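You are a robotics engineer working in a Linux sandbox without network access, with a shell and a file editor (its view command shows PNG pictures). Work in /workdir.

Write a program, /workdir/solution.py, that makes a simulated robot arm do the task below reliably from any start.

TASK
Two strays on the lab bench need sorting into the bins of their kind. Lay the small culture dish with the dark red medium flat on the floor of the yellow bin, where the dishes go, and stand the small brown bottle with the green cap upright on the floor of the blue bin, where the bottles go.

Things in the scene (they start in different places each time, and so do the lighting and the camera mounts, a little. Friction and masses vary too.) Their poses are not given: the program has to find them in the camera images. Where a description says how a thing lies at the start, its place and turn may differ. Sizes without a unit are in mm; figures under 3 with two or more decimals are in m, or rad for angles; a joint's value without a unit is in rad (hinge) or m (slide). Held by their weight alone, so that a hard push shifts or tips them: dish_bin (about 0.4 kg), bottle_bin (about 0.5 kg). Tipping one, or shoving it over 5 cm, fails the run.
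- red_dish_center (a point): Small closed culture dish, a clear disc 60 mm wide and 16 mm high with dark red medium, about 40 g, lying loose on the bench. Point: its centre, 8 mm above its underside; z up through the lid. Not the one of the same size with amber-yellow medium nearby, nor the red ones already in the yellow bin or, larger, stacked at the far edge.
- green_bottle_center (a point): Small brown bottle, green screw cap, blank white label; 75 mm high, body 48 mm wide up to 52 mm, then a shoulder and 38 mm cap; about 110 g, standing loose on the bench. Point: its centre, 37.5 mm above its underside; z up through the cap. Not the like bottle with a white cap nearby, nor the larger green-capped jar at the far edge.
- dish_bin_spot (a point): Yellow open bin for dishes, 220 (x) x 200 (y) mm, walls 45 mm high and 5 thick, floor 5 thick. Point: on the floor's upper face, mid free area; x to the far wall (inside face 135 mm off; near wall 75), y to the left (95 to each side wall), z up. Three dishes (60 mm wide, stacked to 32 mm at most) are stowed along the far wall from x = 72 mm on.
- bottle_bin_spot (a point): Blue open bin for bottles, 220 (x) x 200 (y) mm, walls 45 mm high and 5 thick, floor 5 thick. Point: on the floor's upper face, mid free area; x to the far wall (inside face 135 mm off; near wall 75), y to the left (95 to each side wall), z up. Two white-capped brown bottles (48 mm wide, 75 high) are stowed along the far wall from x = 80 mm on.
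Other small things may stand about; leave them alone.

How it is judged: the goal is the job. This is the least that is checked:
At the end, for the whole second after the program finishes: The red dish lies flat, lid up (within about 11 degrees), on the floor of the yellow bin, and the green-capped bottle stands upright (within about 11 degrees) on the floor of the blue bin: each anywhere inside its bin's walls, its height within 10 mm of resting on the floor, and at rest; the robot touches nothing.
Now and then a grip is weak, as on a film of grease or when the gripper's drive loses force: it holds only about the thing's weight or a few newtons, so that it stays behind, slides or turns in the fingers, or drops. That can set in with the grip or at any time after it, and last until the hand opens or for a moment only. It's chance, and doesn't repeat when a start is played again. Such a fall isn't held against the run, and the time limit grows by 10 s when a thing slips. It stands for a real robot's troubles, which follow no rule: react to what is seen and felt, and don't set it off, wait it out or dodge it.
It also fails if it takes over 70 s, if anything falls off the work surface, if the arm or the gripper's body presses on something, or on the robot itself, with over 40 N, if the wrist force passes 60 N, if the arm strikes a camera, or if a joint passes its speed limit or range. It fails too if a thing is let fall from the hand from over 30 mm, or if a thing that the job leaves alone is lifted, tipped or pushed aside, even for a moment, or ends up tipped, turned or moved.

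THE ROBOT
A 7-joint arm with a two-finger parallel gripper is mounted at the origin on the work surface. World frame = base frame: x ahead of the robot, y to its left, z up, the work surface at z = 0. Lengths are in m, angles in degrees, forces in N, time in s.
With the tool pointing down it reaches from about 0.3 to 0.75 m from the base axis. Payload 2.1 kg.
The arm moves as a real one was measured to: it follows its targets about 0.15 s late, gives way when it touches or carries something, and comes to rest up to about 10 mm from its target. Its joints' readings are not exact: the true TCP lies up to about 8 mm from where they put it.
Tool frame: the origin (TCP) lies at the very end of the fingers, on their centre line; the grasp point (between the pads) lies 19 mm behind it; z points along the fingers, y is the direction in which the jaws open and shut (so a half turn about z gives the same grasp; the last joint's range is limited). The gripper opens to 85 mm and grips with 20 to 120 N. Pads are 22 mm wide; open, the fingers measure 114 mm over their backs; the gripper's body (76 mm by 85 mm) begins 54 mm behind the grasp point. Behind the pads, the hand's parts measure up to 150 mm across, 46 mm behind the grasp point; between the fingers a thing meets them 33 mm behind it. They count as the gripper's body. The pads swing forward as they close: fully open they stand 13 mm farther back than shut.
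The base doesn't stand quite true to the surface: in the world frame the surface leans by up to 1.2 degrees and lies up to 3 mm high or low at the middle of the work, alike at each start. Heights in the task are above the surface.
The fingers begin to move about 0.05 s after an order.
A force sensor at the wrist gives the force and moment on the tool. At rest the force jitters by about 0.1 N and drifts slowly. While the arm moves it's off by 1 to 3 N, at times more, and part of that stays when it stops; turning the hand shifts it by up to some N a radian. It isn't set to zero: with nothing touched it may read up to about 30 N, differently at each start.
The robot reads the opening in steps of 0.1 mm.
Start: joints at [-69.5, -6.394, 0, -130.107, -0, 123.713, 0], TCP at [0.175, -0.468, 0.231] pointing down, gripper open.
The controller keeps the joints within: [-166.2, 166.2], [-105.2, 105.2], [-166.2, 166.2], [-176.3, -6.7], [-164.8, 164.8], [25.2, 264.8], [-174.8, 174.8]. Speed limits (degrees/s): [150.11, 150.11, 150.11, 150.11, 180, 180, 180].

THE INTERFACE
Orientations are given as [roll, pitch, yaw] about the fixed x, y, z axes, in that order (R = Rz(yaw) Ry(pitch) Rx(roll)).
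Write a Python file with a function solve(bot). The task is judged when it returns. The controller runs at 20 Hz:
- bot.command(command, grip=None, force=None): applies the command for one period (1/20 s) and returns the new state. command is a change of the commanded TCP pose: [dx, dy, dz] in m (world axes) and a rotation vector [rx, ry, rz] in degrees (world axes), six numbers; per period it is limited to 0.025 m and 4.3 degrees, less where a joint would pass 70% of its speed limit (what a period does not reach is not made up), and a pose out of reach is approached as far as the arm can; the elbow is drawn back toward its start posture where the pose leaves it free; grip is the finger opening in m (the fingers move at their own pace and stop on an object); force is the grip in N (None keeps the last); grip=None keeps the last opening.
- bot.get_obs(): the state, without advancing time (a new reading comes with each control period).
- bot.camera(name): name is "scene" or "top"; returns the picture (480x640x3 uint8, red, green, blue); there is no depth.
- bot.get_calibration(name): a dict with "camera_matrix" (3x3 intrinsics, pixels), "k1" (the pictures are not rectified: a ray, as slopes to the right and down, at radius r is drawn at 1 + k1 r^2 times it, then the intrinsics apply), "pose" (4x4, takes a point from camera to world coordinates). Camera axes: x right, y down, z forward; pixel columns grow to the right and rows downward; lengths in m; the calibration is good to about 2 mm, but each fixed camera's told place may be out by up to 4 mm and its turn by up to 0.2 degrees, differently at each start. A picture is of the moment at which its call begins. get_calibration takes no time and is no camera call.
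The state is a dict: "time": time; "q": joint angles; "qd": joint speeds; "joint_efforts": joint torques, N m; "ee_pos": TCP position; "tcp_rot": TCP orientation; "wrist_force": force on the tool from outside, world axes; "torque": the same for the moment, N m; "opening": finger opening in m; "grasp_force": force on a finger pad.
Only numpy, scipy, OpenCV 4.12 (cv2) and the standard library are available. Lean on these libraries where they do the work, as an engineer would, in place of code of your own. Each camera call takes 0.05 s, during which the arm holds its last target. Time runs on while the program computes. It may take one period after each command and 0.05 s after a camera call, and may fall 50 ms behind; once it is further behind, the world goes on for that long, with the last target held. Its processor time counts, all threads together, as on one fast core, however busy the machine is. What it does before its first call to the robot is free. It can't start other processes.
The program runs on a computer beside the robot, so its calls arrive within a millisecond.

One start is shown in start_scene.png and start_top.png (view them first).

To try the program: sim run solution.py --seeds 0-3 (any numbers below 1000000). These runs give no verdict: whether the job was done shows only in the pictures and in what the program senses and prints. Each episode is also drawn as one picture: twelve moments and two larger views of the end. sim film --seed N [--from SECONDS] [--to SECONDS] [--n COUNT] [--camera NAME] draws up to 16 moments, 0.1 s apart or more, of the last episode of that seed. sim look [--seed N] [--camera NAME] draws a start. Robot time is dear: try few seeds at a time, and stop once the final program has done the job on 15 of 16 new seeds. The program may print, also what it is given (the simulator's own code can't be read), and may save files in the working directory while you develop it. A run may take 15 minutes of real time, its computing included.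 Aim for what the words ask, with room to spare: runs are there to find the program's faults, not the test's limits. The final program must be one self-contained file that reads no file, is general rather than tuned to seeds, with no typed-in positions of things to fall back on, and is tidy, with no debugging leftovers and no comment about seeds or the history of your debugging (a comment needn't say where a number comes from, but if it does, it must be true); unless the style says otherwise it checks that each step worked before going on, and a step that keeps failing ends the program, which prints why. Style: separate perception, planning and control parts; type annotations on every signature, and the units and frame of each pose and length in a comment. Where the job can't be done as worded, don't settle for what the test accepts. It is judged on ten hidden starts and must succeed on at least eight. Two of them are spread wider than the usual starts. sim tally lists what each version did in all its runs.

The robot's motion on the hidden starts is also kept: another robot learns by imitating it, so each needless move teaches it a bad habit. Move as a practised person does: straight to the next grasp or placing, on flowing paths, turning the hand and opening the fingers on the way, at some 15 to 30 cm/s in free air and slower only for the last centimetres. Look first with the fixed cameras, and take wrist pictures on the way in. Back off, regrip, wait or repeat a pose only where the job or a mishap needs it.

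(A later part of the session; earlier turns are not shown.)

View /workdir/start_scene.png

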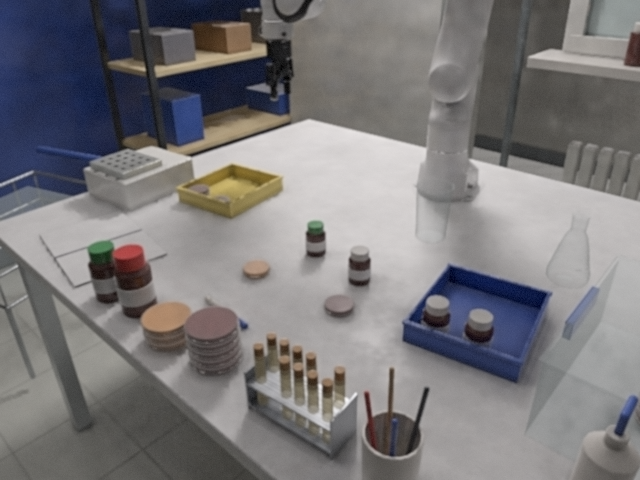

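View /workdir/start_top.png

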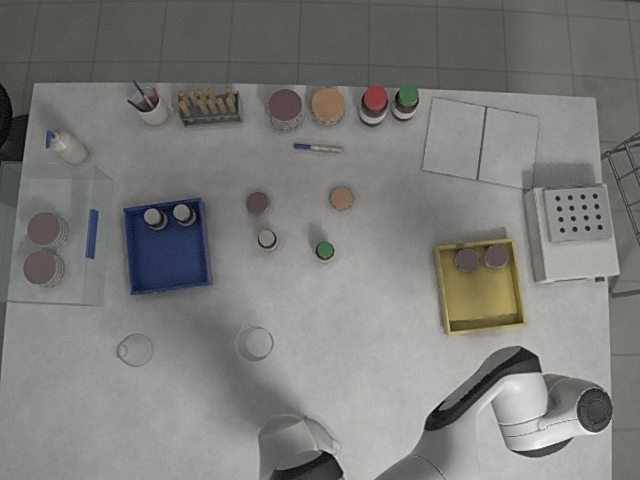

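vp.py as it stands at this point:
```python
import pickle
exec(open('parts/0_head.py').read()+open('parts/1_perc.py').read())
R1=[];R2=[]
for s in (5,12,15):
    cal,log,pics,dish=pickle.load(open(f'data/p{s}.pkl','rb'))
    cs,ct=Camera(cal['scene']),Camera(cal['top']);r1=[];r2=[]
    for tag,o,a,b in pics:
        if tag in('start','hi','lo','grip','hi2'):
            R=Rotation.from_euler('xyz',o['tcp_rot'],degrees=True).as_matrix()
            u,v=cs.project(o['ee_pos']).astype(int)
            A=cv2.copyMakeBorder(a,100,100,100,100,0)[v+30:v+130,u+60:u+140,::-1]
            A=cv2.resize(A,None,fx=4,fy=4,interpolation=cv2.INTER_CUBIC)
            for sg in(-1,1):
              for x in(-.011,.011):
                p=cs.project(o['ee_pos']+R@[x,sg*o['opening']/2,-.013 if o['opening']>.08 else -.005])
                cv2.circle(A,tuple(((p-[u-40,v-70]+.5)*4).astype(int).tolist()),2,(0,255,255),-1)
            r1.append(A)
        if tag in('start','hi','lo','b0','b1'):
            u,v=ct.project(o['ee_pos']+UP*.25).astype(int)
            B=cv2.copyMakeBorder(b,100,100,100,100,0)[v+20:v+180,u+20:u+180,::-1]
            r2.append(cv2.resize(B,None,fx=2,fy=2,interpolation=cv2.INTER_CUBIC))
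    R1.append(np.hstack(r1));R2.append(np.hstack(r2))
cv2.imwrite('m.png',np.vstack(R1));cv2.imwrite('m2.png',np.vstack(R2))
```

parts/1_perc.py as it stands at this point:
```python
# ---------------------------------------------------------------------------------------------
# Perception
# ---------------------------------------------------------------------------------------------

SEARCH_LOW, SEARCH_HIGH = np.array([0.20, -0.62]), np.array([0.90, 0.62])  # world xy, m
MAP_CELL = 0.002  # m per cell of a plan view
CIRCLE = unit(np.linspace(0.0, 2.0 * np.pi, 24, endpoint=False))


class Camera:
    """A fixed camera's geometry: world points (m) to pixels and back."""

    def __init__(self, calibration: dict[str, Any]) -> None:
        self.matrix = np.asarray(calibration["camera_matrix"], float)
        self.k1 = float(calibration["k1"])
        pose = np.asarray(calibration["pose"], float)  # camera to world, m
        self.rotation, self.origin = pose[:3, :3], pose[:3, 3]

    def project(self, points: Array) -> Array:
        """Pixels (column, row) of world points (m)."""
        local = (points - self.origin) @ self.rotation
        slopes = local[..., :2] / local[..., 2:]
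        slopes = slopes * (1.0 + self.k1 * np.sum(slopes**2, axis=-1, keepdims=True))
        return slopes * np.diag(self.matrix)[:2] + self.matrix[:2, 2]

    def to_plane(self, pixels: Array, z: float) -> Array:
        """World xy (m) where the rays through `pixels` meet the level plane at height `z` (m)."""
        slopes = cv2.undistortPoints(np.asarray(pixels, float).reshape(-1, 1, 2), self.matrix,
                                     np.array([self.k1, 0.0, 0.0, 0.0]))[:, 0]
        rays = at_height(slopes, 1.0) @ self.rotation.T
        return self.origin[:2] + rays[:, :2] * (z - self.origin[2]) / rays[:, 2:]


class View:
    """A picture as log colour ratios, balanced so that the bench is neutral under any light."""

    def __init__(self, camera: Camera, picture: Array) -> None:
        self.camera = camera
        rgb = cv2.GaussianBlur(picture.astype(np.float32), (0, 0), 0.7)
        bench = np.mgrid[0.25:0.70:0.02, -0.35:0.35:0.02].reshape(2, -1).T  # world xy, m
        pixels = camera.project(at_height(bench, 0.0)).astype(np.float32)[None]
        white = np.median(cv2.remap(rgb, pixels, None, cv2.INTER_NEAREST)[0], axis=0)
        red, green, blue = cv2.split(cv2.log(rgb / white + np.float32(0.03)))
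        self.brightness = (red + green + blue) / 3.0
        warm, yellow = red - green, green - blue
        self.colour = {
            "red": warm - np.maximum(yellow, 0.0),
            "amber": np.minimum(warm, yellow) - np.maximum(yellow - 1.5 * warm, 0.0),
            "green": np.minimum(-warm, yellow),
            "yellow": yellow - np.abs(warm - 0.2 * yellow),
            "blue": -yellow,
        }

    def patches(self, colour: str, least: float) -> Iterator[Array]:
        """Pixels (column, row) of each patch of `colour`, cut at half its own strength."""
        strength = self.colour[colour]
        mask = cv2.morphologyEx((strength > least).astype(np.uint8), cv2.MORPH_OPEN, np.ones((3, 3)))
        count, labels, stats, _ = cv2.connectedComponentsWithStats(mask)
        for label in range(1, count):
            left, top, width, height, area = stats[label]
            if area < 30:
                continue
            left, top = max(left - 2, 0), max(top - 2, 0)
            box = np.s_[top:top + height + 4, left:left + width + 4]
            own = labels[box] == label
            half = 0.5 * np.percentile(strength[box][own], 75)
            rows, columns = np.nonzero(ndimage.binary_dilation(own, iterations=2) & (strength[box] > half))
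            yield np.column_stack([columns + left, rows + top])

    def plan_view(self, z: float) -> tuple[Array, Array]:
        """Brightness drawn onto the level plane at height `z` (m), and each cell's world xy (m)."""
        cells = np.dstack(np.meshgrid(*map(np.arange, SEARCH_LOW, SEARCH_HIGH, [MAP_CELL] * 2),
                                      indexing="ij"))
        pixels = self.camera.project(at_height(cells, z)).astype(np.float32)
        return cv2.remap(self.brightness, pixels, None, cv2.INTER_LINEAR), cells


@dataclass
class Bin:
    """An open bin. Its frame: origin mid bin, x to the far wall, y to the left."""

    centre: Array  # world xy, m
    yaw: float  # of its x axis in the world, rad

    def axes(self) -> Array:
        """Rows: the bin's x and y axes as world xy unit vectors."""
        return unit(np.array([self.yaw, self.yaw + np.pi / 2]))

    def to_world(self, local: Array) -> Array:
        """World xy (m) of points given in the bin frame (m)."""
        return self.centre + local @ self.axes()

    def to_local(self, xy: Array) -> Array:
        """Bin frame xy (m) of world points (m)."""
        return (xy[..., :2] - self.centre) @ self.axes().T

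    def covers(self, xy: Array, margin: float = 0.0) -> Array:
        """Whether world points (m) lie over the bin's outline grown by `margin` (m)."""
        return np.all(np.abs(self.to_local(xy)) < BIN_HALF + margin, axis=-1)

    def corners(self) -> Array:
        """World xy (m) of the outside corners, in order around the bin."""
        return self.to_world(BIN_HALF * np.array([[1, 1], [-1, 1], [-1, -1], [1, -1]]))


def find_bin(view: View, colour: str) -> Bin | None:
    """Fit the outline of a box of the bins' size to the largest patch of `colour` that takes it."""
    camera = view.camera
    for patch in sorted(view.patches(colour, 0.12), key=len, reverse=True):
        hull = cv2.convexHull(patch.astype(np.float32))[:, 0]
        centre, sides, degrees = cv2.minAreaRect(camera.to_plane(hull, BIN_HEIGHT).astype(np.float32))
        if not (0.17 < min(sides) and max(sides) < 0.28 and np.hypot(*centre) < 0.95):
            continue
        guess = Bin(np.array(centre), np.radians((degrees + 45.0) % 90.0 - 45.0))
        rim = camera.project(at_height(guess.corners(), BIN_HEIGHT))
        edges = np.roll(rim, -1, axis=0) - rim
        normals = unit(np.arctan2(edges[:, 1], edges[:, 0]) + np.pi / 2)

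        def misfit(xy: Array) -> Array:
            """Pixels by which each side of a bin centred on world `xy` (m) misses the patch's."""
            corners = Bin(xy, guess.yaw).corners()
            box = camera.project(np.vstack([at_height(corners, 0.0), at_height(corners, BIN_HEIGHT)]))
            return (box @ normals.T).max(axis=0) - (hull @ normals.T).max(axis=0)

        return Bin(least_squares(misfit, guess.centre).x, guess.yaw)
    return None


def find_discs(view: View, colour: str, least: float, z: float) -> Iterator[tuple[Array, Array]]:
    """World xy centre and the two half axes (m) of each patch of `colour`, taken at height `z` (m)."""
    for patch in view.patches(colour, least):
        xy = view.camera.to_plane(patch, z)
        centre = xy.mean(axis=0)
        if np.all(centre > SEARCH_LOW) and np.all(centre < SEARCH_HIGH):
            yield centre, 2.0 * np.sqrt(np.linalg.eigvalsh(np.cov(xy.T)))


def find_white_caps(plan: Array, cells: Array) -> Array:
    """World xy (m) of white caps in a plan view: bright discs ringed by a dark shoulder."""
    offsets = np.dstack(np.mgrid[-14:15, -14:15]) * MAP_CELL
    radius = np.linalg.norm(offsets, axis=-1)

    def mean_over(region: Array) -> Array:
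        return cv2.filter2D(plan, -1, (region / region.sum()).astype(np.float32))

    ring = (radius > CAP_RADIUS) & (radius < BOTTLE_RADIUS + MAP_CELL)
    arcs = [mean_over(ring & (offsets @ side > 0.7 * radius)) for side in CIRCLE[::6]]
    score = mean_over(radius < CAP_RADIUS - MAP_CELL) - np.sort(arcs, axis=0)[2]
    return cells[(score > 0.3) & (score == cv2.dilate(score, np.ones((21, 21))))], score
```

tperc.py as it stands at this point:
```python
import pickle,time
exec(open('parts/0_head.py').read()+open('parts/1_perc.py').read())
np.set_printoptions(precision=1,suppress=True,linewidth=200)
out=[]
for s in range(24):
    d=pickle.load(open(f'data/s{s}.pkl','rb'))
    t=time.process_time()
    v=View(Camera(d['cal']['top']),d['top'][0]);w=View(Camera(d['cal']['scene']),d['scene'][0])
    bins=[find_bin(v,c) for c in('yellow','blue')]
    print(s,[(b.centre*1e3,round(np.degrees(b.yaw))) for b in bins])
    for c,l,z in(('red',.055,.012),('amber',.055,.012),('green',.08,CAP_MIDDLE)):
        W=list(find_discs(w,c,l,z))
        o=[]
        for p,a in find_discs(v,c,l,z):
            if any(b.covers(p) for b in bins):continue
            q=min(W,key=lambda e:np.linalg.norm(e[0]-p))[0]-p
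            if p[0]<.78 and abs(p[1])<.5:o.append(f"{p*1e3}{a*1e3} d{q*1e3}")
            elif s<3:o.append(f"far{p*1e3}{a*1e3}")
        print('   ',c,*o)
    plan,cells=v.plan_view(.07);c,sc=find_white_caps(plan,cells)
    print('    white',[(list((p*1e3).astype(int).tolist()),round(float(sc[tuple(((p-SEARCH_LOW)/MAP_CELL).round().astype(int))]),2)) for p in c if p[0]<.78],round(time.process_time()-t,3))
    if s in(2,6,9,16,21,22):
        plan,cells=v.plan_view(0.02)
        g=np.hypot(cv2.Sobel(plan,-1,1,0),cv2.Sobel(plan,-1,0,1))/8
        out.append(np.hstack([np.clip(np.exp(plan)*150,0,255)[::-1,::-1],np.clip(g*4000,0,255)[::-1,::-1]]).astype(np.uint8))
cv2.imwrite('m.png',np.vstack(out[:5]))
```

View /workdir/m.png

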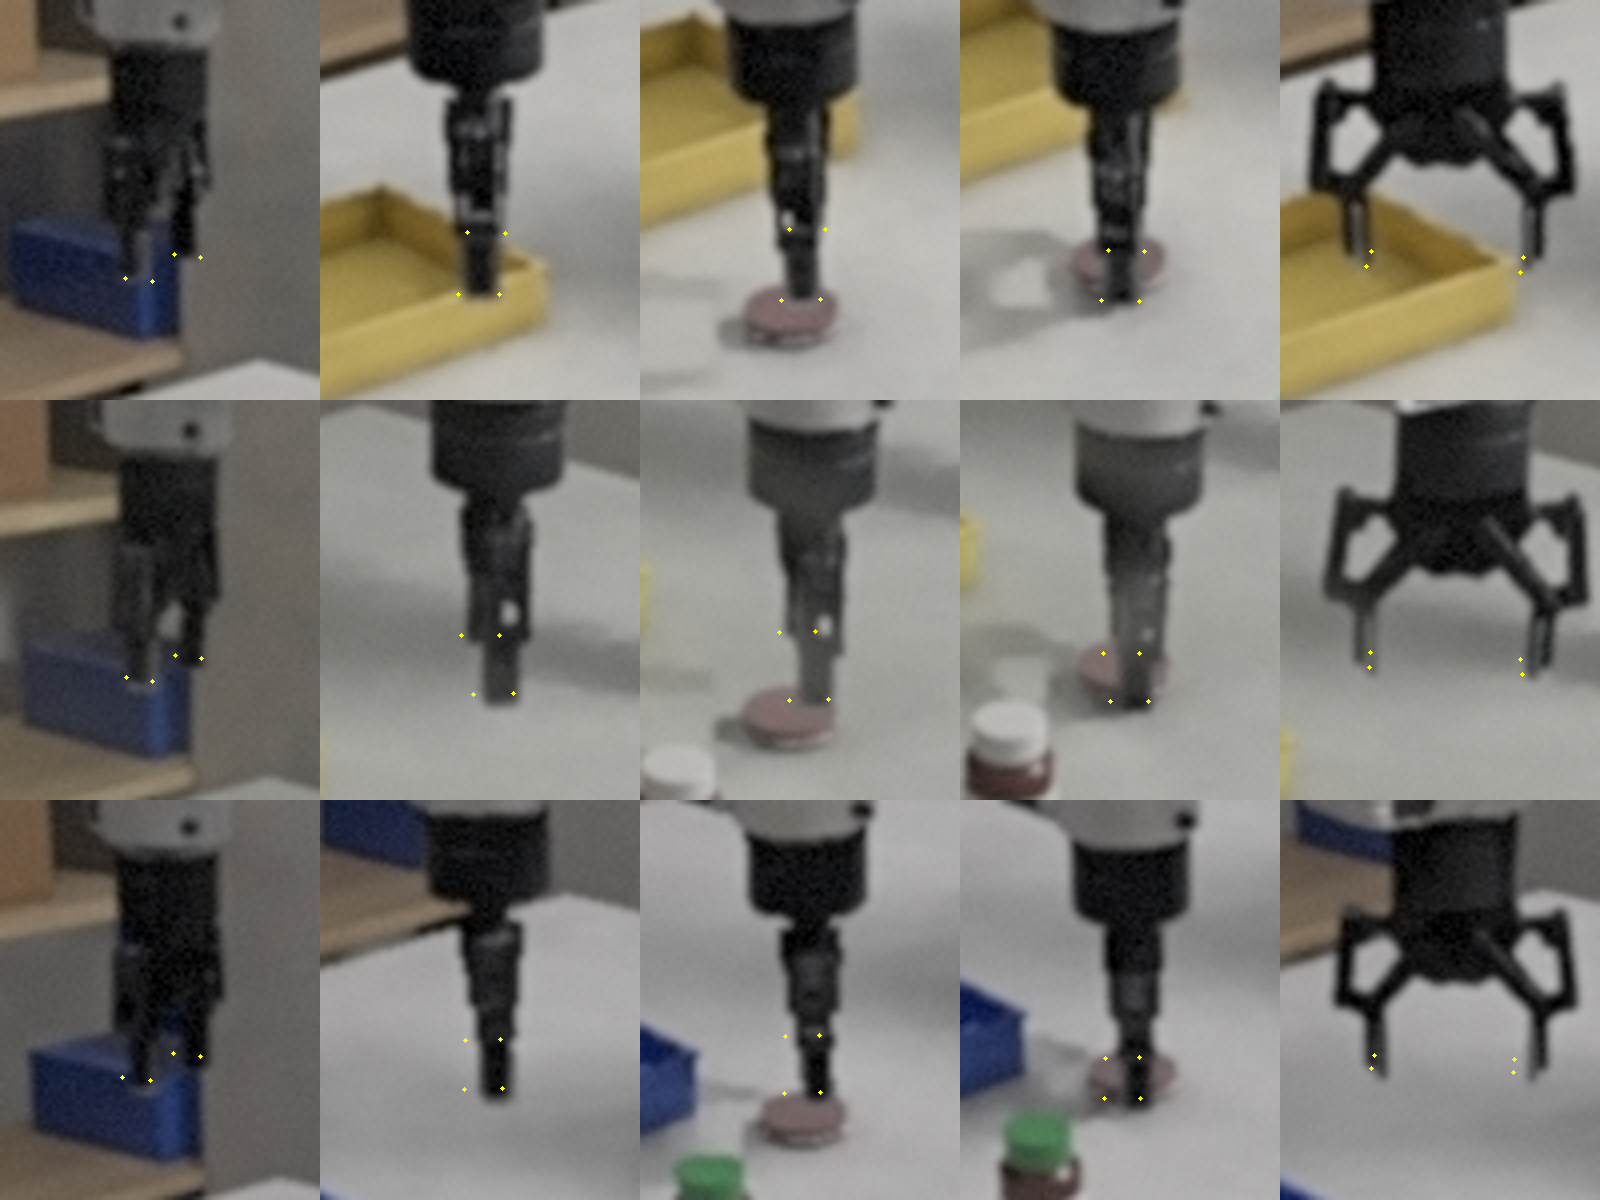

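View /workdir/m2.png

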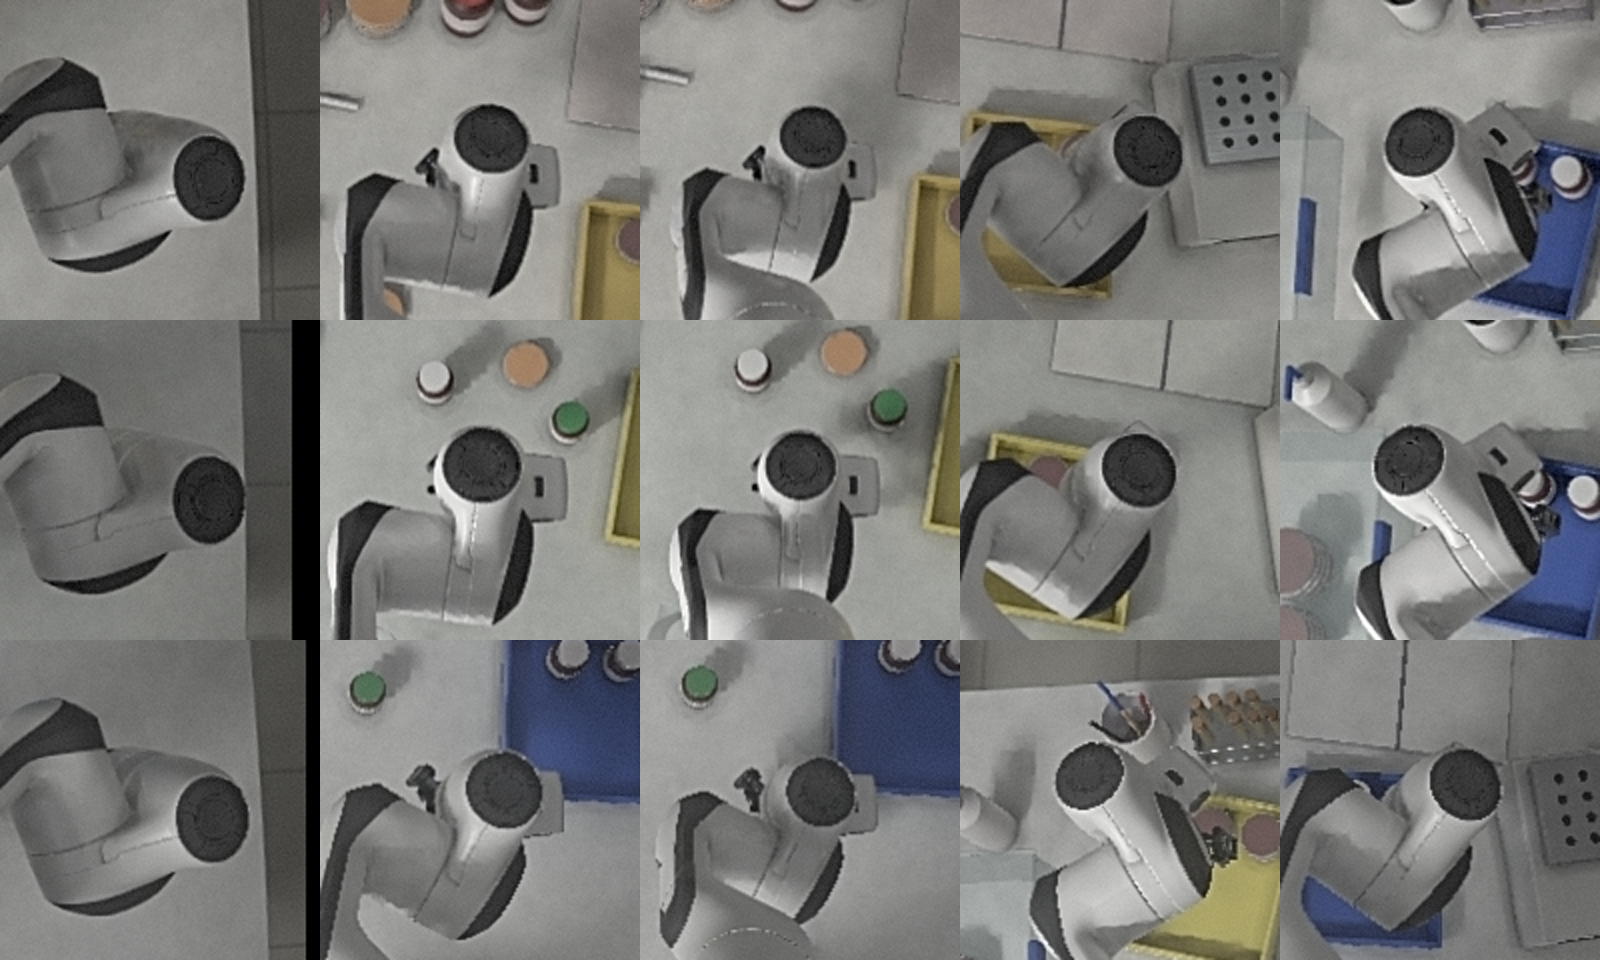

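```bash
cd /workdir; cat > mk.py <<'E'
import pickle
exec(open('parts/0_head.py').read()+open('parts/1_perc.py').read())
np.set_printoptions(precision=2,suppress=True,linewidth=200)
D=[]
for k,s in enumerate((5,12,15)):
    cal,log,pics,dish=pickle.load(open(f'data/p{s}.pkl','rb'))
    ct=Camera(cal['top'])
    for tag,o,a,b in pics:
        if tag=='start':continue
        R=Rotation.from_euler('xyz',o['tcp_rot'],degrees=True)
        c=ct.project(o['ee_pos']+R.apply([0,0,-.32]))
        g=cv2.GaussianBlur(b.mean(2).astype(np.float32),(0,0),.7)
        for it in range(3):
            r=np.arange(10,26,.25);dirs=unit(np.linspace(0,2*np.pi,48,endpoint=False))
            pr=cv2.remap(g,(c+dirs[:,None]*r[:,None]).astype(np.float32),None,1)
            gr=ndimage.gaussian_filter1d(np.log(pr),3,axis=1,order=1)
            e=c+dirs*r[gr.argmax(1)][:,None]
            f=least_squares(lambda x:np.linalg.norm(e-x[:2],axis=1)-x[2],[*c,17],loss='cauchy');c=f.x[:2]
        D.append((k,tag,ct,o,R*Rotation.from_euler('z',-o['q'][6],degrees=True),c,f.x[2]))
def res(x):
    return np.concatenate([ct.project(o['ee_pos']+R.apply(x[:3])+[*x[3+2*k:5+2*k],0])-c for k,t,ct,o,R,c,r in D]+[x[3:]*30])
f=least_squares(res,[0,0,-.32]+[0]*6);print(f.x*1e3)
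for k,t,ct,o,R,c,r in D:
    p=o['ee_pos']+R.apply([0,0,f.x[2]]);print(k,t,(ct.to_plane(c,p[2])[0]-p[:2])*1e3,round(r/570*((p-ct.origin)@ct.rotation[:,2])*1e3,1))
E
python3 mk.py
cat > fr.py <<'E'
import pickle,numpy as np
from scipy.spatial.transform import Rotation as Ro
np.set_printoptions(precision=2,suppress=True,linewidth=200)
DH=[(0,.333,0),(0,0,-90),(0,.316,90),(.0825,0,90),(-.0825,.384,-90),(0,0,90),(.088,0,90)]
def fk(q):
    T=np.eye(4);F=[]
    for (a,d,al),t in zip(DH,q):
        A=np.eye(4);A[:3,:3]=Ro.from_euler('XZ',[al,t],degrees=True).as_matrix();A[:3,3]=[a,0,0]+A[:3,2]*d;T=T@A;F.append(T)
    return F
for s in(5,12,15):
    cal,log,pics,dish=pickle.load(open(f'data/p{s}.pkl','rb'))
    for i in [20,30,40,70,84,102,125,135,195,215,240,245,275,300,320,340,370,385,400]:
        if i>=len(log):continue
        P,Y,o=log[i];P,Y,_=log[i-2]
        F=fk(o['q']);p=o['ee_pos']
        J=np.array([[*np.cross(T[:3,2],p-T[:3,3]),*T[:3,2]] for T in F]).T
        e=np.r_[P-p,(Ro.from_euler('xyz',[180,0,Y],degrees=True)*Ro.from_euler('xyz',o['tcp_rot'],degrees=True).inv()).as_rotvec()]
        k=[0,1,3,4,5,6]
        print(s,i,np.degrees(np.linalg.solve(J[:,k],e)),o['qd'][k],e[:3]*1e3)
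    print(np.linalg.inv(F[-1])@[*p,1]*1e3)
E
python3 fr.py
```

```text
[  -2.42    2.34 -350.76    0.07    0.08    0.05    4.07    1.38   -0.27]
0 hi [-2.37 -1.72] 31.4
0 lo [-3.12 -1.41] 31.2
0 touch [-3.24 -1.52] 31.3
0 grip [-3.18 -1.43] 31.3
0 lift [-3.14 -1.53] 31.6
0 hi2 [-2.53 -1.85] 31.5
0 b0 [-3.67  0.33] 30.7
0 b1 [ 0.01 -4.08] 30.4
1 hi [-2.13  1.44] 32.5
1 lo [-2.54  2.1 ] 32.5
1 touch [-2.68  2.34] 32.4
1 grip [-2.68  2.03] 32.6
1 lift [-2.62  1.99] 32.6
1 hi2 [-2.11  1.78] 32.6
1 b0 [-3.28  3.11] 31.4
1 b1 [-0.66  0.52] 29.8
2 hi [-1.43 -2.04] 32.7
2 lo [-1.89 -1.26] 32.7
2 touch [-2.3 -1.2] 32.6
2 grip [-2.36 -1.13] 32.6
2 lift [-2.25 -1.06] 32.7
2 hi2 [-1.25 -1.58] 32.6
2 b0 [-0.02 -2.71] 29.6
2 b1 [-1.23 -0.81] 30.9
5 20 [ 1.14 -1.51 -2.02  0.86  2.44  1.15] [18.09 -0.26 -7.77  2.91  8.5  18.04] [8.7  7.06 0.46]
5 30 [1.13 2.12 1.27 0.   1.46 1.56] [20.98 13.59  4.99 -0.02 10.64 21.36] [16.5   1.88 -5.41]
5 40 [ 0.82  2.8   2.49 -2.23  0.44  2.26] [ 19.89  22.62  20.69 -10.31   0.11  17.25] [15.76 -1.58 -5.28]
5 70 [ 0.1   0.38  0.71  0.07 -0.46  0.44] [ 4.71 -0.02  0.23 -0.08 -0.01  0.02] [2.63 0.41 0.76]
5 84 [ 0.03  1.37 -0.   -0.76  2.81  0.98] [ 5.08 20.28 -2.37  0.07 21.61 -0.11] [ 7.94 -1.6  -9.65]
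5 102 [ 0.05  0.14  0.01 -0.38  1.23  0.73] [ 2.21 -0.07 -0.01 -0.07  0.07  0.01] [ 5.38 -1.08  0.48]
5 125 [ 0.03  0.83  0.35  0.4   1.66 -0.02] [ 1.52  2.76 -0.01  0.72  2.93  0.04] [ 7.13 -0.22 -3.77]
5 135 [ 0.03  0.99  0.63  0.42  1.51 -0.26] [ 1.24  2.7   0.03  0.65  2.79 -0.06] [ 8.02 -0.57 -3.92]
5 195 [ 0.05 -0.95 -0.59  0.78 -0.96 -0.91] [ 0.36  0.01 -0.35  0.32 -0.04 -0.14] [-4.75  2.5   4.4 ]
5 215 [ 0.03  0.53  0.38  0.62  1.16 -0.8 ] [ 0.19  1.41 -0.    0.18  0.05 -0.15] [ 6.52 -0.29 -1.32]
5 240 [ 0.09 -3.02 -1.12  1.04 -2.85 -1.1 ] [  0.1  -22.48   0.54   0.47 -19.36  -0.27] [-7.91  3.84 19.23]
5 245 [ 0.07 -2.02 -0.66  1.19 -2.63 -1.21] [  0.34 -27.29   0.53   0.6  -27.66  -0.33] [-9.17  5.01 11.94]
5 275 [ -0.09  -0.01   0.31  -0.13  -1.16 -10.12] [ -5.37  -0.1    0.08  -0.05  -0.03 -71.91] [-3.29 -0.62  0.54]
5 300 [-0.47 -0.21  0.02 -0.13 -1.03 -2.05] [ 0.08 -0.03 -0.09  0.02  0.04 -0.  ] [-5.41 -4.07  0.59]
5 320 [-0.58  1.5   2.22  1.32 -1.99  0.19] [-10.58   5.74   8.21   3.72  -1.84  12.32] [ 1.61 -4.34 -2.08]
5 340 [-0.12  0.77  1.39  1.12 -1.69 -1.88] [-0.24  0.01  0.07 -0.01 -0.08  0.8 ] [ 1.71  1.19 -0.38]
5 370 [ 1.16 -2.59 -3.29 -1.51  2.71  1.13] [ 21.   -12.71 -17.62  -1.38   5.45  35.76] [-3.94  8.21  4.3 ]
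5 385 [ 1.09  1.75  1.65 -1.93  0.48  1.47] [24.6   5.48 10.3  -5.35  0.03 37.63] [ 9.9   8.16 -2.98]
5 400 [ 0.44  1.9   2.88 -2.03 -2.52  0.31] [12.1  10.99 16.04 -2.22 -6.13 11.8 ] [ 5.64  1.44 -1.57]
[  -0.    -0.   280.4 1000. ]
12 20 [ 1.26 -3.26 -3.63  1.09  3.06  1.01] [ 19.34 -16.8  -24.25   8.1    7.35  14.89] [ 5.05 11.44  0.89]
12 30 [ 1.85 -1.73 -2.05  1.21  2.59  1.42] [28.03 -2.05 -9.    9.98  9.78 23.43] [ 7.09  9.9  -0.12]
12 40 [1.15 2.44 1.07 0.31 1.87 1.72] [19.8  13.56  4.96 -0.05 11.08 21.82] [14.12  8.5  -5.2 ]
12 70 [ 0.18  0.78  0.29 -1.02  1.26  1.4 ] [ 6.7   0.46  0.   -1.64 -0.02  1.27] [ 6.18 -0.63 -1.64]
12 84 [ 0.05  2.55  0.09 -1.99  3.66  2.15] [  4.31  28.02  -3.31 -12.29  29.37   8.57] [  8.35  -0.46 -12.61]
12 102 [ 0.03  0.23 -0.01 -1.27  1.26  1.67] [ 3.72  0.13  0.01  0.02 -0.12 -0.01] [ 4.89 -0.29  0.03]
12 125 [-0.06  1.23  0.42 -1.68  1.88  1.97] [ 2.99  3.76 -0.02 -0.03  3.96 -0.03] [ 6.95 -0.16 -4.36]
12 135 [-0.09  1.3   0.51 -1.82  1.86  2.09] [2.44 4.31 0.75 0.02 3.54 0.11] [ 7.16 -0.25 -4.58]
12 195 [ 0.23 -1.17 -0.48  0.98 -1.17 -0.31] [ 0.72 -0.09  0.06  0.32  0.08  0.01] [-4.28  1.74  4.64]
12 215 [ 0.14  0.69  0.33  0.58  1.5  -0.07] [0.51 0.49 0.5  0.01 0.27 0.1 ] [ 7.09  1.19 -1.4 ]
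12 240 [ 0.37 -4.63 -1.32  1.8  -4.13 -1.37] [  0.7  -37.78   1.44   1.29 -37.47   0.04] [-10.58   3.35  21.91]
12 245 [ 0.2  -2.46 -0.45  1.82 -3.03 -1.57] [  0.68 -31.12   1.29   0.7  -32.09  -0.03] [-9.29  4.03 11.19]
12 275 [ 0.07 -0.2   0.2   0.62 -1.06 -9.21] [  3.21   0.08  -0.04   0.08  -0.06 -59.42] [-2.62  1.84  1.24]
12 300 [-0.93  1.    1.33  0.46 -1.25 -2.18] [-9.8   1.24  3.69 -0.02  0.01  0.02] [ 1.97 -7.   -0.3 ]
12 320 [-0.53  2.39  3.18  1.56 -2.63 -0.1 ] [-12.18  17.8   23.01   5.45  -5.86  11.28] [ 5.29 -5.51 -2.75]
12 340 [-0.12  0.6   1.18  0.91 -1.66 -1.82] [-3.87 -0.04  0.05 -0.03  0.03  0.2 ] [0.61 1.07 0.21]
12 370 [ 1.25 -1.39 -1.7  -1.54  1.86  1.31] [21.16 -1.66 -1.75 -1.89  0.19 37.68] [-0.48  7.28  3.13]
12 385 [ 0.99  2.75  3.56 -2.1  -2.08  1.28] [23.02 20.27 24.72 -6.32 -0.09 30.76] [ 8.47  8.96 -3.62]
12 400 [ 0.43  1.9   3.14 -1.97 -2.64  0.02] [10.18 10.34 16.04  0.06 -6.45  5.61] [ 6.02  1.28 -1.1 ]
[   0.    -0.   280.4 1000. ]
15 20 [ 0.83 -2.11 -2.62  0.92  2.67  0.6 ] [ 12.58  -6.06 -14.37   2.71   8.33   7.36] [6.09 6.95 0.87]
15 30 [ 1.02 -1.36 -1.81  0.97  2.42  0.62] [16.68  0.03 -8.04  2.79  9.5  10.38] [6.92 6.1  0.41]
15 40 [ 0.77  1.05 -0.05  0.67  2.11  0.77] [14.16  7.11  0.04 -0.07  8.13  9.2 ] [10.24  2.87 -5.2 ]
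15 70 [ 0.1   0.78  0.37 -0.86  1.19  1.31] [ 4.14  0.08  0.06 -0.07  0.07  0.12] [ 5.52 -3.53 -1.73]
15 84 [ 0.03  2.19  0.04 -1.79  3.43  1.94] [ 3.23 26.09 -3.24 -6.77 27.88  4.69] [  6.69  -4.61 -11.87]
15 102 [-0.03  0.25  0.01 -1.48  1.2   1.76] [ 2.15  0.01  0.01  0.02 -0.02 -0.03] [ 3.73 -3.05 -0.16]
15 125 [-0.08  1.16  0.42 -1.52  1.79  1.81] [ 1.58  3.58  0.01 -0.06  3.71  0.08] [ 5.76 -3.65 -4.37]
15 135 [-0.1   1.24  0.53 -1.57  1.75  1.85] [ 1.4   4.06  0.69 -0.05  3.33 -0.07] [ 6.01 -3.75 -4.6 ]
15 195 [ 0.11 -1.17 -0.53  0.47 -1.16  0.17] [ 0.24 -0.07 -0.23 -0.01  0.09  0.02] [-3.89  2.77  4.82]
15 215 [0.06 0.69 0.35 0.27 1.46 0.32] [0.26 0.9  0.09 0.07 1.49 0.03] [ 6.54 -2.38 -1.61]
15 240 [ 0.26 -4.37 -1.27  1.35 -3.96 -0.54] [  0.23 -32.87   1.25   0.72 -31.7    0.03] [-7.92  6.18 22.1 ]
15 245 [ 0.18 -2.71 -0.62  1.49 -3.23 -0.78] [  0.54 -33.42   1.06   0.6  -34.08   0.08] [-8.12  7.33 12.82]
15 275 [  0.02  -0.17   0.2    1.17  -1.08 -10.07] [  2.21   0.02  -0.     0.    -0.04 -66.43] [-1.55  3.44  1.02]
15 300 [ 1.66 -0.06  0.35  0.68 -1.19  1.19] [13.28  0.05 -0.01  2.54  0.02 37.73] [ 3.39 14.46  1.01]
15 320 [ 1.25  5.19  7.12 -3.17 -4.71  5.09] [ 32.04  43.58  62.4  -10.08 -20.77  66.49] [16.81 10.17 -7.11]
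15 340 [ 0.36  1.07  2.03 -0.23 -1.8  -1.01] [ 2.66 -0.02  0.73  0.04 -0.69 -0.04] [0.19 2.45 0.04]
15 370 [-0.96 -3.43 -5.13  1.74  3.8  -5.19] [-23.23 -18.73 -29.04   4.36  10.59 -34.28] [-9.75 -6.07  4.18]
15 385 [-0.89  0.25  0.32  1.89  1.01 -5.45] [-25.09  -0.03   2.13   3.81   0.07 -34.03] [ 5.04 -6.15  1.08]
15 400 [-0.42  1.66  2.82  1.91 -2.51 -4.4 ] [-9.49  8.58 13.97  0.75 -5.87 -9.52] [ 4.67 -1.07 -0.87]
[   0.    -0.   280.4 1000. ]
```

```bash
cd /workdir; python3 - <<'E'
s=open('parts/1_perc.py').read()
s=s[:s.index('def find_discs')]
s+='''@dataclass
class Spot:
    """A patch of colour, laid onto a level plane."""

    centre: Array  # world xy, m
    minor: float  # half axes, m
    major: float
    heading: float  # of the major axis in the world, rad
    strength: float  # median log colour ratio


def find_spots(view: View, colour: str, z: float) -> list[Spot]:
    """The small patches of `colour` within reach, taken at height `z` (m), strongest first."""
    spots = []
    for patch in view.patches(colour, 0.055):
        xy = view.camera.to_plane(patch, z)
        spread, axes = np.linalg.eigh(np.cov(xy.T))
        minor, major = 2.0 * np.sqrt(spread)
        centre = xy.mean(axis=0)
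        if np.all(centre > SEARCH_LOW) and np.all(centre < SEARCH_HIGH) and np.hypot(*centre) < REACH:
            strength = float(np.median(view.colour[colour][patch[:, 1], patch[:, 0]]))
            spots.append(Spot(centre, minor, major, np.arctan2(axes[1, 1], axes[0, 1]), strength))
    return sorted(spots, key=lambda spot: -spot.strength)


def find_white_caps(plan: Array, cells: Array) -> Array:
    """World xy (m) of white caps in a plan view: bright discs ringed by a dark shoulder."""
    offsets = np.dstack(np.mgrid[-14:15, -14:15]) * MAP_CELL
    radius = np.linalg.norm(offsets, axis=-1)

    def mean_over(region: Array) -> Array:
        return cv2.filter2D(plan, -1, (region / region.sum()).astype(np.float32))

    ring = (radius > CAP_RADIUS) & (radius < BOTTLE_RADIUS + MAP_CELL)
    arcs = [mean_over(ring & (offsets @ side > 0.7 * radius)) for side in CIRCLE[::6]]
    score = mean_over(radius < CAP_RADIUS - MAP_CELL) - np.sort(arcs, axis=0)[2]
    return cells[(score > 0.2) & (score == cv2.dilate(score, np.ones((21, 21))))]


def find_clutter(plan: Array, cells: Array, explained: Array) -> Array:
    """Columns (world x, y, top; m) for the fine detail of a plan view outside the `explained` cells.

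    Shadows have no fine detail, but even clear glass has. Heights can't be seen from above: a long
    narrow thing is taken to lie flat, and anything else to be as tall as a beaker.
    """
    kernel = cv2.getStructuringElement(cv2.MORPH_ELLIPSE, (9, 9))
    detail = (cv2.morphologyEx(plan, cv2.MORPH_BLACKHAT, kernel) > 0.04) & ~explained
    labels, _ = ndimage.label(cv2.dilate(detail.astype(np.uint8), kernel))
    columns = [np.empty((0, 3))]
    for label, box in enumerate(ndimage.find_objects(labels), start=1):
        xy = cells[box][detail[box] & (labels[box] == label)]
        if len(xy) >= 40:
            narrow = min(cv2.minAreaRect(xy.astype(np.float32))[1]) < 0.03
            xy = np.unique(np.round(xy / 0.008), axis=0) * 0.008
            columns.append(at_height(xy, 0.018 if narrow else 0.15))
    return np.vstack(columns)


@dataclass
class Stray:
    """One of the two things to be sorted."""

    kind: str  # "dish" or "bottle"
    centre: Array  # world xy, m
    floor: float  # world height of what it rests on, m
    # None if it rests as it should. Otherwise the world heading (rad) toward which it is tipped:
    # for a bottle on its side, from its base to its cap.
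    tipped: float | None = None

    def columns(self) -> Array:
        """Its outline as columns (world x, y, top; m)."""
        if self.kind == "dish":
            return at_height(self.centre + DISH_RADIUS * CIRCLE, self.floor + DISH_HEIGHT)
        if self.tipped is None:
            return at_height(self.centre + BOTTLE_RADIUS * CIRCLE, self.floor + BOTTLE_HEIGHT)
        return at_height(self.centre + BOTTLE_HEIGHT / 2 * CIRCLE, self.floor + 2 * BOTTLE_RADIUS)


class Perception:
    """Finds the bins, the strays, the things to keep clear of, and the arm's own wrist."""

    def __init__(self, bot: Any) -> None:
        self.bot = bot
        self.cameras = {name: Camera(bot.get_calibration(name)) for name in ("top", "scene")}
        self.look()
        self.bins: dict[str, Bin] = {}
        for kind, colour in (("dish", "yellow"), ("bottle", "blue")):
            found = find_bin(self.top, colour)
            if found is None:
                raise StepFailed(f"the {colour} bin is not to be seen")
            self.bins[kind] = found

    def look(self) -> None:
        """Take a new picture with each camera."""
        self.top = View(self.cameras["top"], self.bot.camera("top"))
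        self.side = View(self.cameras["scene"], self.bot.camera("scene"))

    def floor_at(self, xy: Array) -> float:
        """World height (m) of the bench, or of a bin's floor, at world `xy` (m)."""
        return bench_height(xy) + BIN_FLOOR * any(bin_.covers(xy) for bin_ in self.bins.values())

    def find(self, kind: str) -> Stray | None:
        """The stray of this kind in the latest pictures."""
        return self._find_dish() if kind == "dish" else self._find_bottle()

    def _amber_dishes(self, view: View) -> list[Spot]:
        return [spot for spot in find_spots(view, "amber", MEDIUM_HEIGHT)
                if spot.minor > 0.018 and not self.bins["dish"].covers(spot.centre)]

    def _red_dishes(self, view: View, longest: float) -> list[Spot]:
        """Dish-sized red spots, half axis up to `longest` (m), but for those stowed in the bin."""
        amber, home = self._amber_dishes(view), self.bins["dish"]
        return [spot for spot in find_spots(view, "red", MEDIUM_HEIGHT)
                if spot.minor > 0.012 and 0.018 < spot.major < longest
                and all(np.hypot(*(spot.centre - other.centre)) > DISH_RADIUS for other in amber)
                and not (home.covers(spot.centre, 0.01) and home.to_local(spot.centre)[0] > BIN_STOWED_FROM)]

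    def _from_side(self, spots: Sequence[Spot]) -> Array | None:
        """World xy (m) of the first of the side camera's spots, as the top camera would give it."""
        above, aside = self._amber_dishes(self.top), self._amber_dishes(self.side)
        if not (spots and above and aside):
            return None
        return spots[0].centre + np.clip(above[0].centre - aside[0].centre, -0.02, 0.02)

    def _find_dish(self) -> Stray | None:
        spots = self._red_dishes(self.top, 0.033)
        if not spots:
            return None
        spot = max(spots, key=lambda spot: spot.strength * spot.minor)
        tipped = spot.heading + np.pi / 2 if spot.minor < 0.85 * spot.major else None
        return Stray("dish", spot.centre, self.floor_at(spot.centre), tipped)

    def _find_bottle(self) -> Stray | None:
        caps = [spot for spot in find_spots(self.top, "green", CAP_HEIGHT) if 0.014 < spot.major < 0.026]
        if not caps:
            return None
        cap, camera = caps[0], self.top.camera
        floor = self.floor_at(cap.centre)
        if cap.minor > 0.0165:
            return Stray("bottle", cap.centre, floor)
        # On its side the body shows as dark glass, light label and dark glass in a row from the cap.
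        axis_z = floor + BOTTLE_RADIUS
        cap_xy = camera.to_plane(camera.project(at_height(cap.centre, CAP_HEIGHT)), axis_z)[0]
        headings = np.radians(np.arange(0.0, 360.0, 2.0))
        across = unit(headings + np.pi / 2)[:, None] * np.linspace(-0.022, 0.022, 9)[:, None]

        def band(from_base: float) -> Array:
            """For each heading, the brightness across the body `from_base` (m) along the bottle."""
            xy = cap_xy + unit(headings)[:, None] * (from_base - CAP_MIDDLE) + across
            pixels = camera.project(at_height(xy, axis_z + 0.015)).astype(np.float32)
            return cv2.remap(self.top.brightness, pixels, None, cv2.INTER_LINEAR).mean(axis=1)

        heading = headings[np.argmax(band(0.025) - band(0.006) - band(0.046))]
        centre = cap_xy + unit(heading) * (BOTTLE_HEIGHT / 2 - CAP_MIDDLE)
        return Stray("bottle", centre, self.floor_at(centre), heading)

    def obstacles(self, strays: Sequence[Stray]) -> tuple[Array, Array]:
        """Columns (world x, y, top; m) of all but the strays: known things, and unknown clutter."""
        caps = [xy for xy in find_white_caps(*self.top.plan_view(CAP_HEIGHT)) if np.hypot(*xy) < REACH
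                and all(np.hypot(*(xy - stray.centre)) > 2 * BOTTLE_RADIUS for stray in strays)]
        things = [Stray("bottle", xy, self.floor_at(xy)) for xy in caps]
        things += [Stray("dish", spot.centre, self.floor_at(spot.centre))
                   for spot in self._amber_dishes(self.top)]
        known = [thing.columns() for thing in things]
        plan, cells = self.top.plan_view(MEDIUM_HEIGHT)
        explained = np.zeros(plan.shape, np.uint8)
        outlines = known + [stray.columns() for stray in strays]
        for kind, bin_ in self.bins.items():
            corners, base = bin_.corners(), bench_height(bin_.centre)
            walls = np.linspace(corners, np.roll(corners, 1, axis=0), 28).reshape(-1, 2)
            stowed = bin_.to_world(np.linspace([BIN_STOWED_FROM, -0.09], [BIN_STOWED_FROM, 0.09], 20))
            outlines.append(at_height(walls, base + BIN_HEIGHT))
            known += [outlines[-1], at_height(stowed, base + BIN_FLOOR + 2 * DISH_HEIGHT)]
        for outline in outlines:
            pixels = self.top.camera.project(np.vstack([outline, at_height(outline, 0.0)]))
            drawn = (self.top.camera.to_plane(pixels, MEDIUM_HEIGHT) - SEARCH_LOW) / MAP_CELL
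            cv2.fillConvexPoly(explained, cv2.convexHull(drawn[:, ::-1].round().astype(np.int32)), 1)
        explained = cv2.dilate(explained, cv2.getStructuringElement(cv2.MORPH_ELLIPSE, (17, 17)))
        return np.vstack(known), find_clutter(plan, cells, explained > 0)

    def wrist_error(self, tcp: Pose) -> Array:
        """World vector (m) from where the joints put the hand to where the top camera sees it.

        It is read off the dark round cover on top of the wrist, and is zero if that isn't clear.
        """
        camera = self.cameras["top"]
        grey = cv2.cvtColor(self.bot.camera("top"), cv2.COLOR_RGB2GRAY).astype(np.float32)
        told = tcp.position + tcp.rotation.apply(WRIST_COVER)
        radii = np.arange(0.018, 0.046, 0.0005)
        rays = camera.project(at_height(told[:2] + CIRCLE[:, None] * radii[:, None], told[2]))
        profiles = np.log1p(cv2.remap(grey, rays.astype(np.float32), None, cv2.INTER_LINEAR))
        rim = CIRCLE * radii[ndimage.gaussian_filter1d(profiles, 3.0, order=1).argmax(axis=1), None]
        fit = least_squares(lambda xy: np.linalg.norm(rim - xy, axis=1) - WRIST_COVER_RADIUS,
                            np.zeros(2), loss="soft_l1", f_scale=0.001)
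        clear = np.mean(np.abs(fit.fun) < 0.002) > 0.6 and np.hypot(*fit.x) < 0.014
        return at_height(fit.x, 0.0) * clear


'''
s=s.replace('MAP_CELL = 0.002','''REACH = 0.83  # m from the base axis, beyond which nothing is taken for a stray
MEDIUM_HEIGHT, CAP_HEIGHT = 0.014, 0.072  # world heights (m) at which a dish and a cap are seen
WRIST_COVER = np.array([0.0, 0.0, -0.351])  # centre of the wrist's dark cover, tool frame, m
WRIST_COVER_RADIUS = 0.032  # m
MAP_CELL = 0.002''')
open('parts/1_perc.py','w').write(s)
s=open('parts/0_head.py').read()
s=s.replace('def unit(','''@dataclass
class Pose:
    """A pose of the tool in the world frame."""

    position: Array  # of the TCP, m
    rotation: Rotation  # tool to world


def bench_height(xy: Array) -> float:
    """World height (m) of the bench at world `xy` (m): the base doesn't stand quite true to it."""
    return float(0.003 + np.dot([0.0, 0.0], xy[:2] - np.array([0.55, 0.0])))


def unit(''')
open('parts/0_head.py','w').write(s)
E
cat > tperc.py <<'E'
import pickle,time,sys
exec(open('parts/0_head.py').read()+open('parts/1_perc.py').read())
np.set_printoptions(precision=3,suppress=True,linewidth=200)
class B:
    def __init__(s,d):s.d=d
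    def camera(s,n):return s.d[n][0]
    def get_calibration(s,n):return s.d['cal'][n]
out=[]
for s in range(24):
    d=pickle.load(open(f'data/s{s}.pkl','rb'));t=time.process_time()
    P=Perception(B(d));st=[P.find(k) for k in('dish','bottle')];kn,cl=P.obstacles(st)
    print(s,[(x.centre,x.tipped) for x in st],len(kn),len(cl),round(time.process_time()-t,2))
    im=d['top'][0][...,::-1].copy()
    for pts,c in((kn,(0,255,0)),(cl[cl[:,2]>.1]*[1,1,0.1],(0,0,255)),(cl[cl[:,2]<.1],(255,255,0)),(np.vstack([x.columns() for x in st]),(255,0,255))):
        for u,v in P.top.camera.project(pts).round().astype(int):im[v:v+2,u:u+2]=c
    out.append(im[100:380,110:510])
cv2.imwrite('m.png',np.vstack([np.hstack(out[i:i+4]) for i in range(0,24,4)]))
E
python3 tperc.py
```

View /workdir/m.png

```text
0 [(array([0.48 , 0.182]), None), (array([0.587, 0.083]), None)] 384 1303 0.23
1 [(array([ 0.465, -0.183]), None), (array([0.48, 0.14]), None)] 360 1380 0.2
2 [(array([0.497, 0.01 ]), None), (array([ 0.621, -0.014]), None)] 432 1394 0.14
3 [(array([0.508, 0.12 ]), None), (array([0.703, 0.115]), None)] 432 1321 0.14
4 [(array([ 0.677, -0.073]), None), (array([0.606, 0.118]), None)] 408 1339 0.19
5 [(array([ 0.566, -0.144]), None), (array([0.67 , 0.106]), None)] 384 1401 0.18
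6 [(array([0.545, 0.023]), None), (array([ 0.474, -0.082]), None)] 360 1310 0.19
7 [(array([0.548, 0.022]), None), (array([ 0.487, -0.041]), None)] 408 1282 0.19
8 [(array([0.516, 0.149]), None), (array([ 0.561, -0.013]), None)] 384 1193 0.18
9 [(array([ 0.533, -0.024]), None), (array([ 0.701, -0.044]), None)] 360 1445 0.16
10 [(array([0.539, 0.003]), None), (array([ 0.458, -0.042]), None)] 384 1264 0.13
11 [(array([0.444, 0.009]), None), (array([ 0.496, -0.182]), None)] 384 1329 0.17
12 [(array([ 0.437, -0.02 ]), None), (array([ 0.552, -0.127]), None)] 384 1428 0.18
13 [(array([ 0.447, -0.033]), None), (array([ 0.527, -0.001]), None)] 384 1304 0.17
14 [(array([0.388, 0.166]), None), (array([0.702, 0.135]), None)] 384 1206 0.18
15 [(array([ 0.411, -0.205]), None), (array([ 0.578, -0.105]), None)] 360 1355 0.16
16 [(array([0.695, 0.02 ]), None), (array([0.649, 0.097]), None)] 360 1504 0.14
17 [(array([0.477, 0.078]), None), (array([ 0.577, -0.174]), None)] 360 1213 0.14
18 [(array([ 0.53 , -0.008]), None), (array([0.557, 0.172]), None)] 384 1460 0.15
19 [(array([0.609, 0.169]), None), (array([ 0.457, -0.151]), None)] 408 1247 0.13
20 [(array([ 0.515, -0.173]), None), (array([0.715, 0.016]), None)] 384 1331 0.18
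21 [(array([0.513, 0.014]), None), (array([0.558, 0.129]), None)] 384 1242 0.14
22 [(array([ 0.503, -0.006]), None), (array([ 0.558, -0.089]), None)] 384 1296 0.18
23 [(array([0.629, 0.137]), None), (array([ 0.645, -0.07 ]), None)] 384 1172 0.15
```

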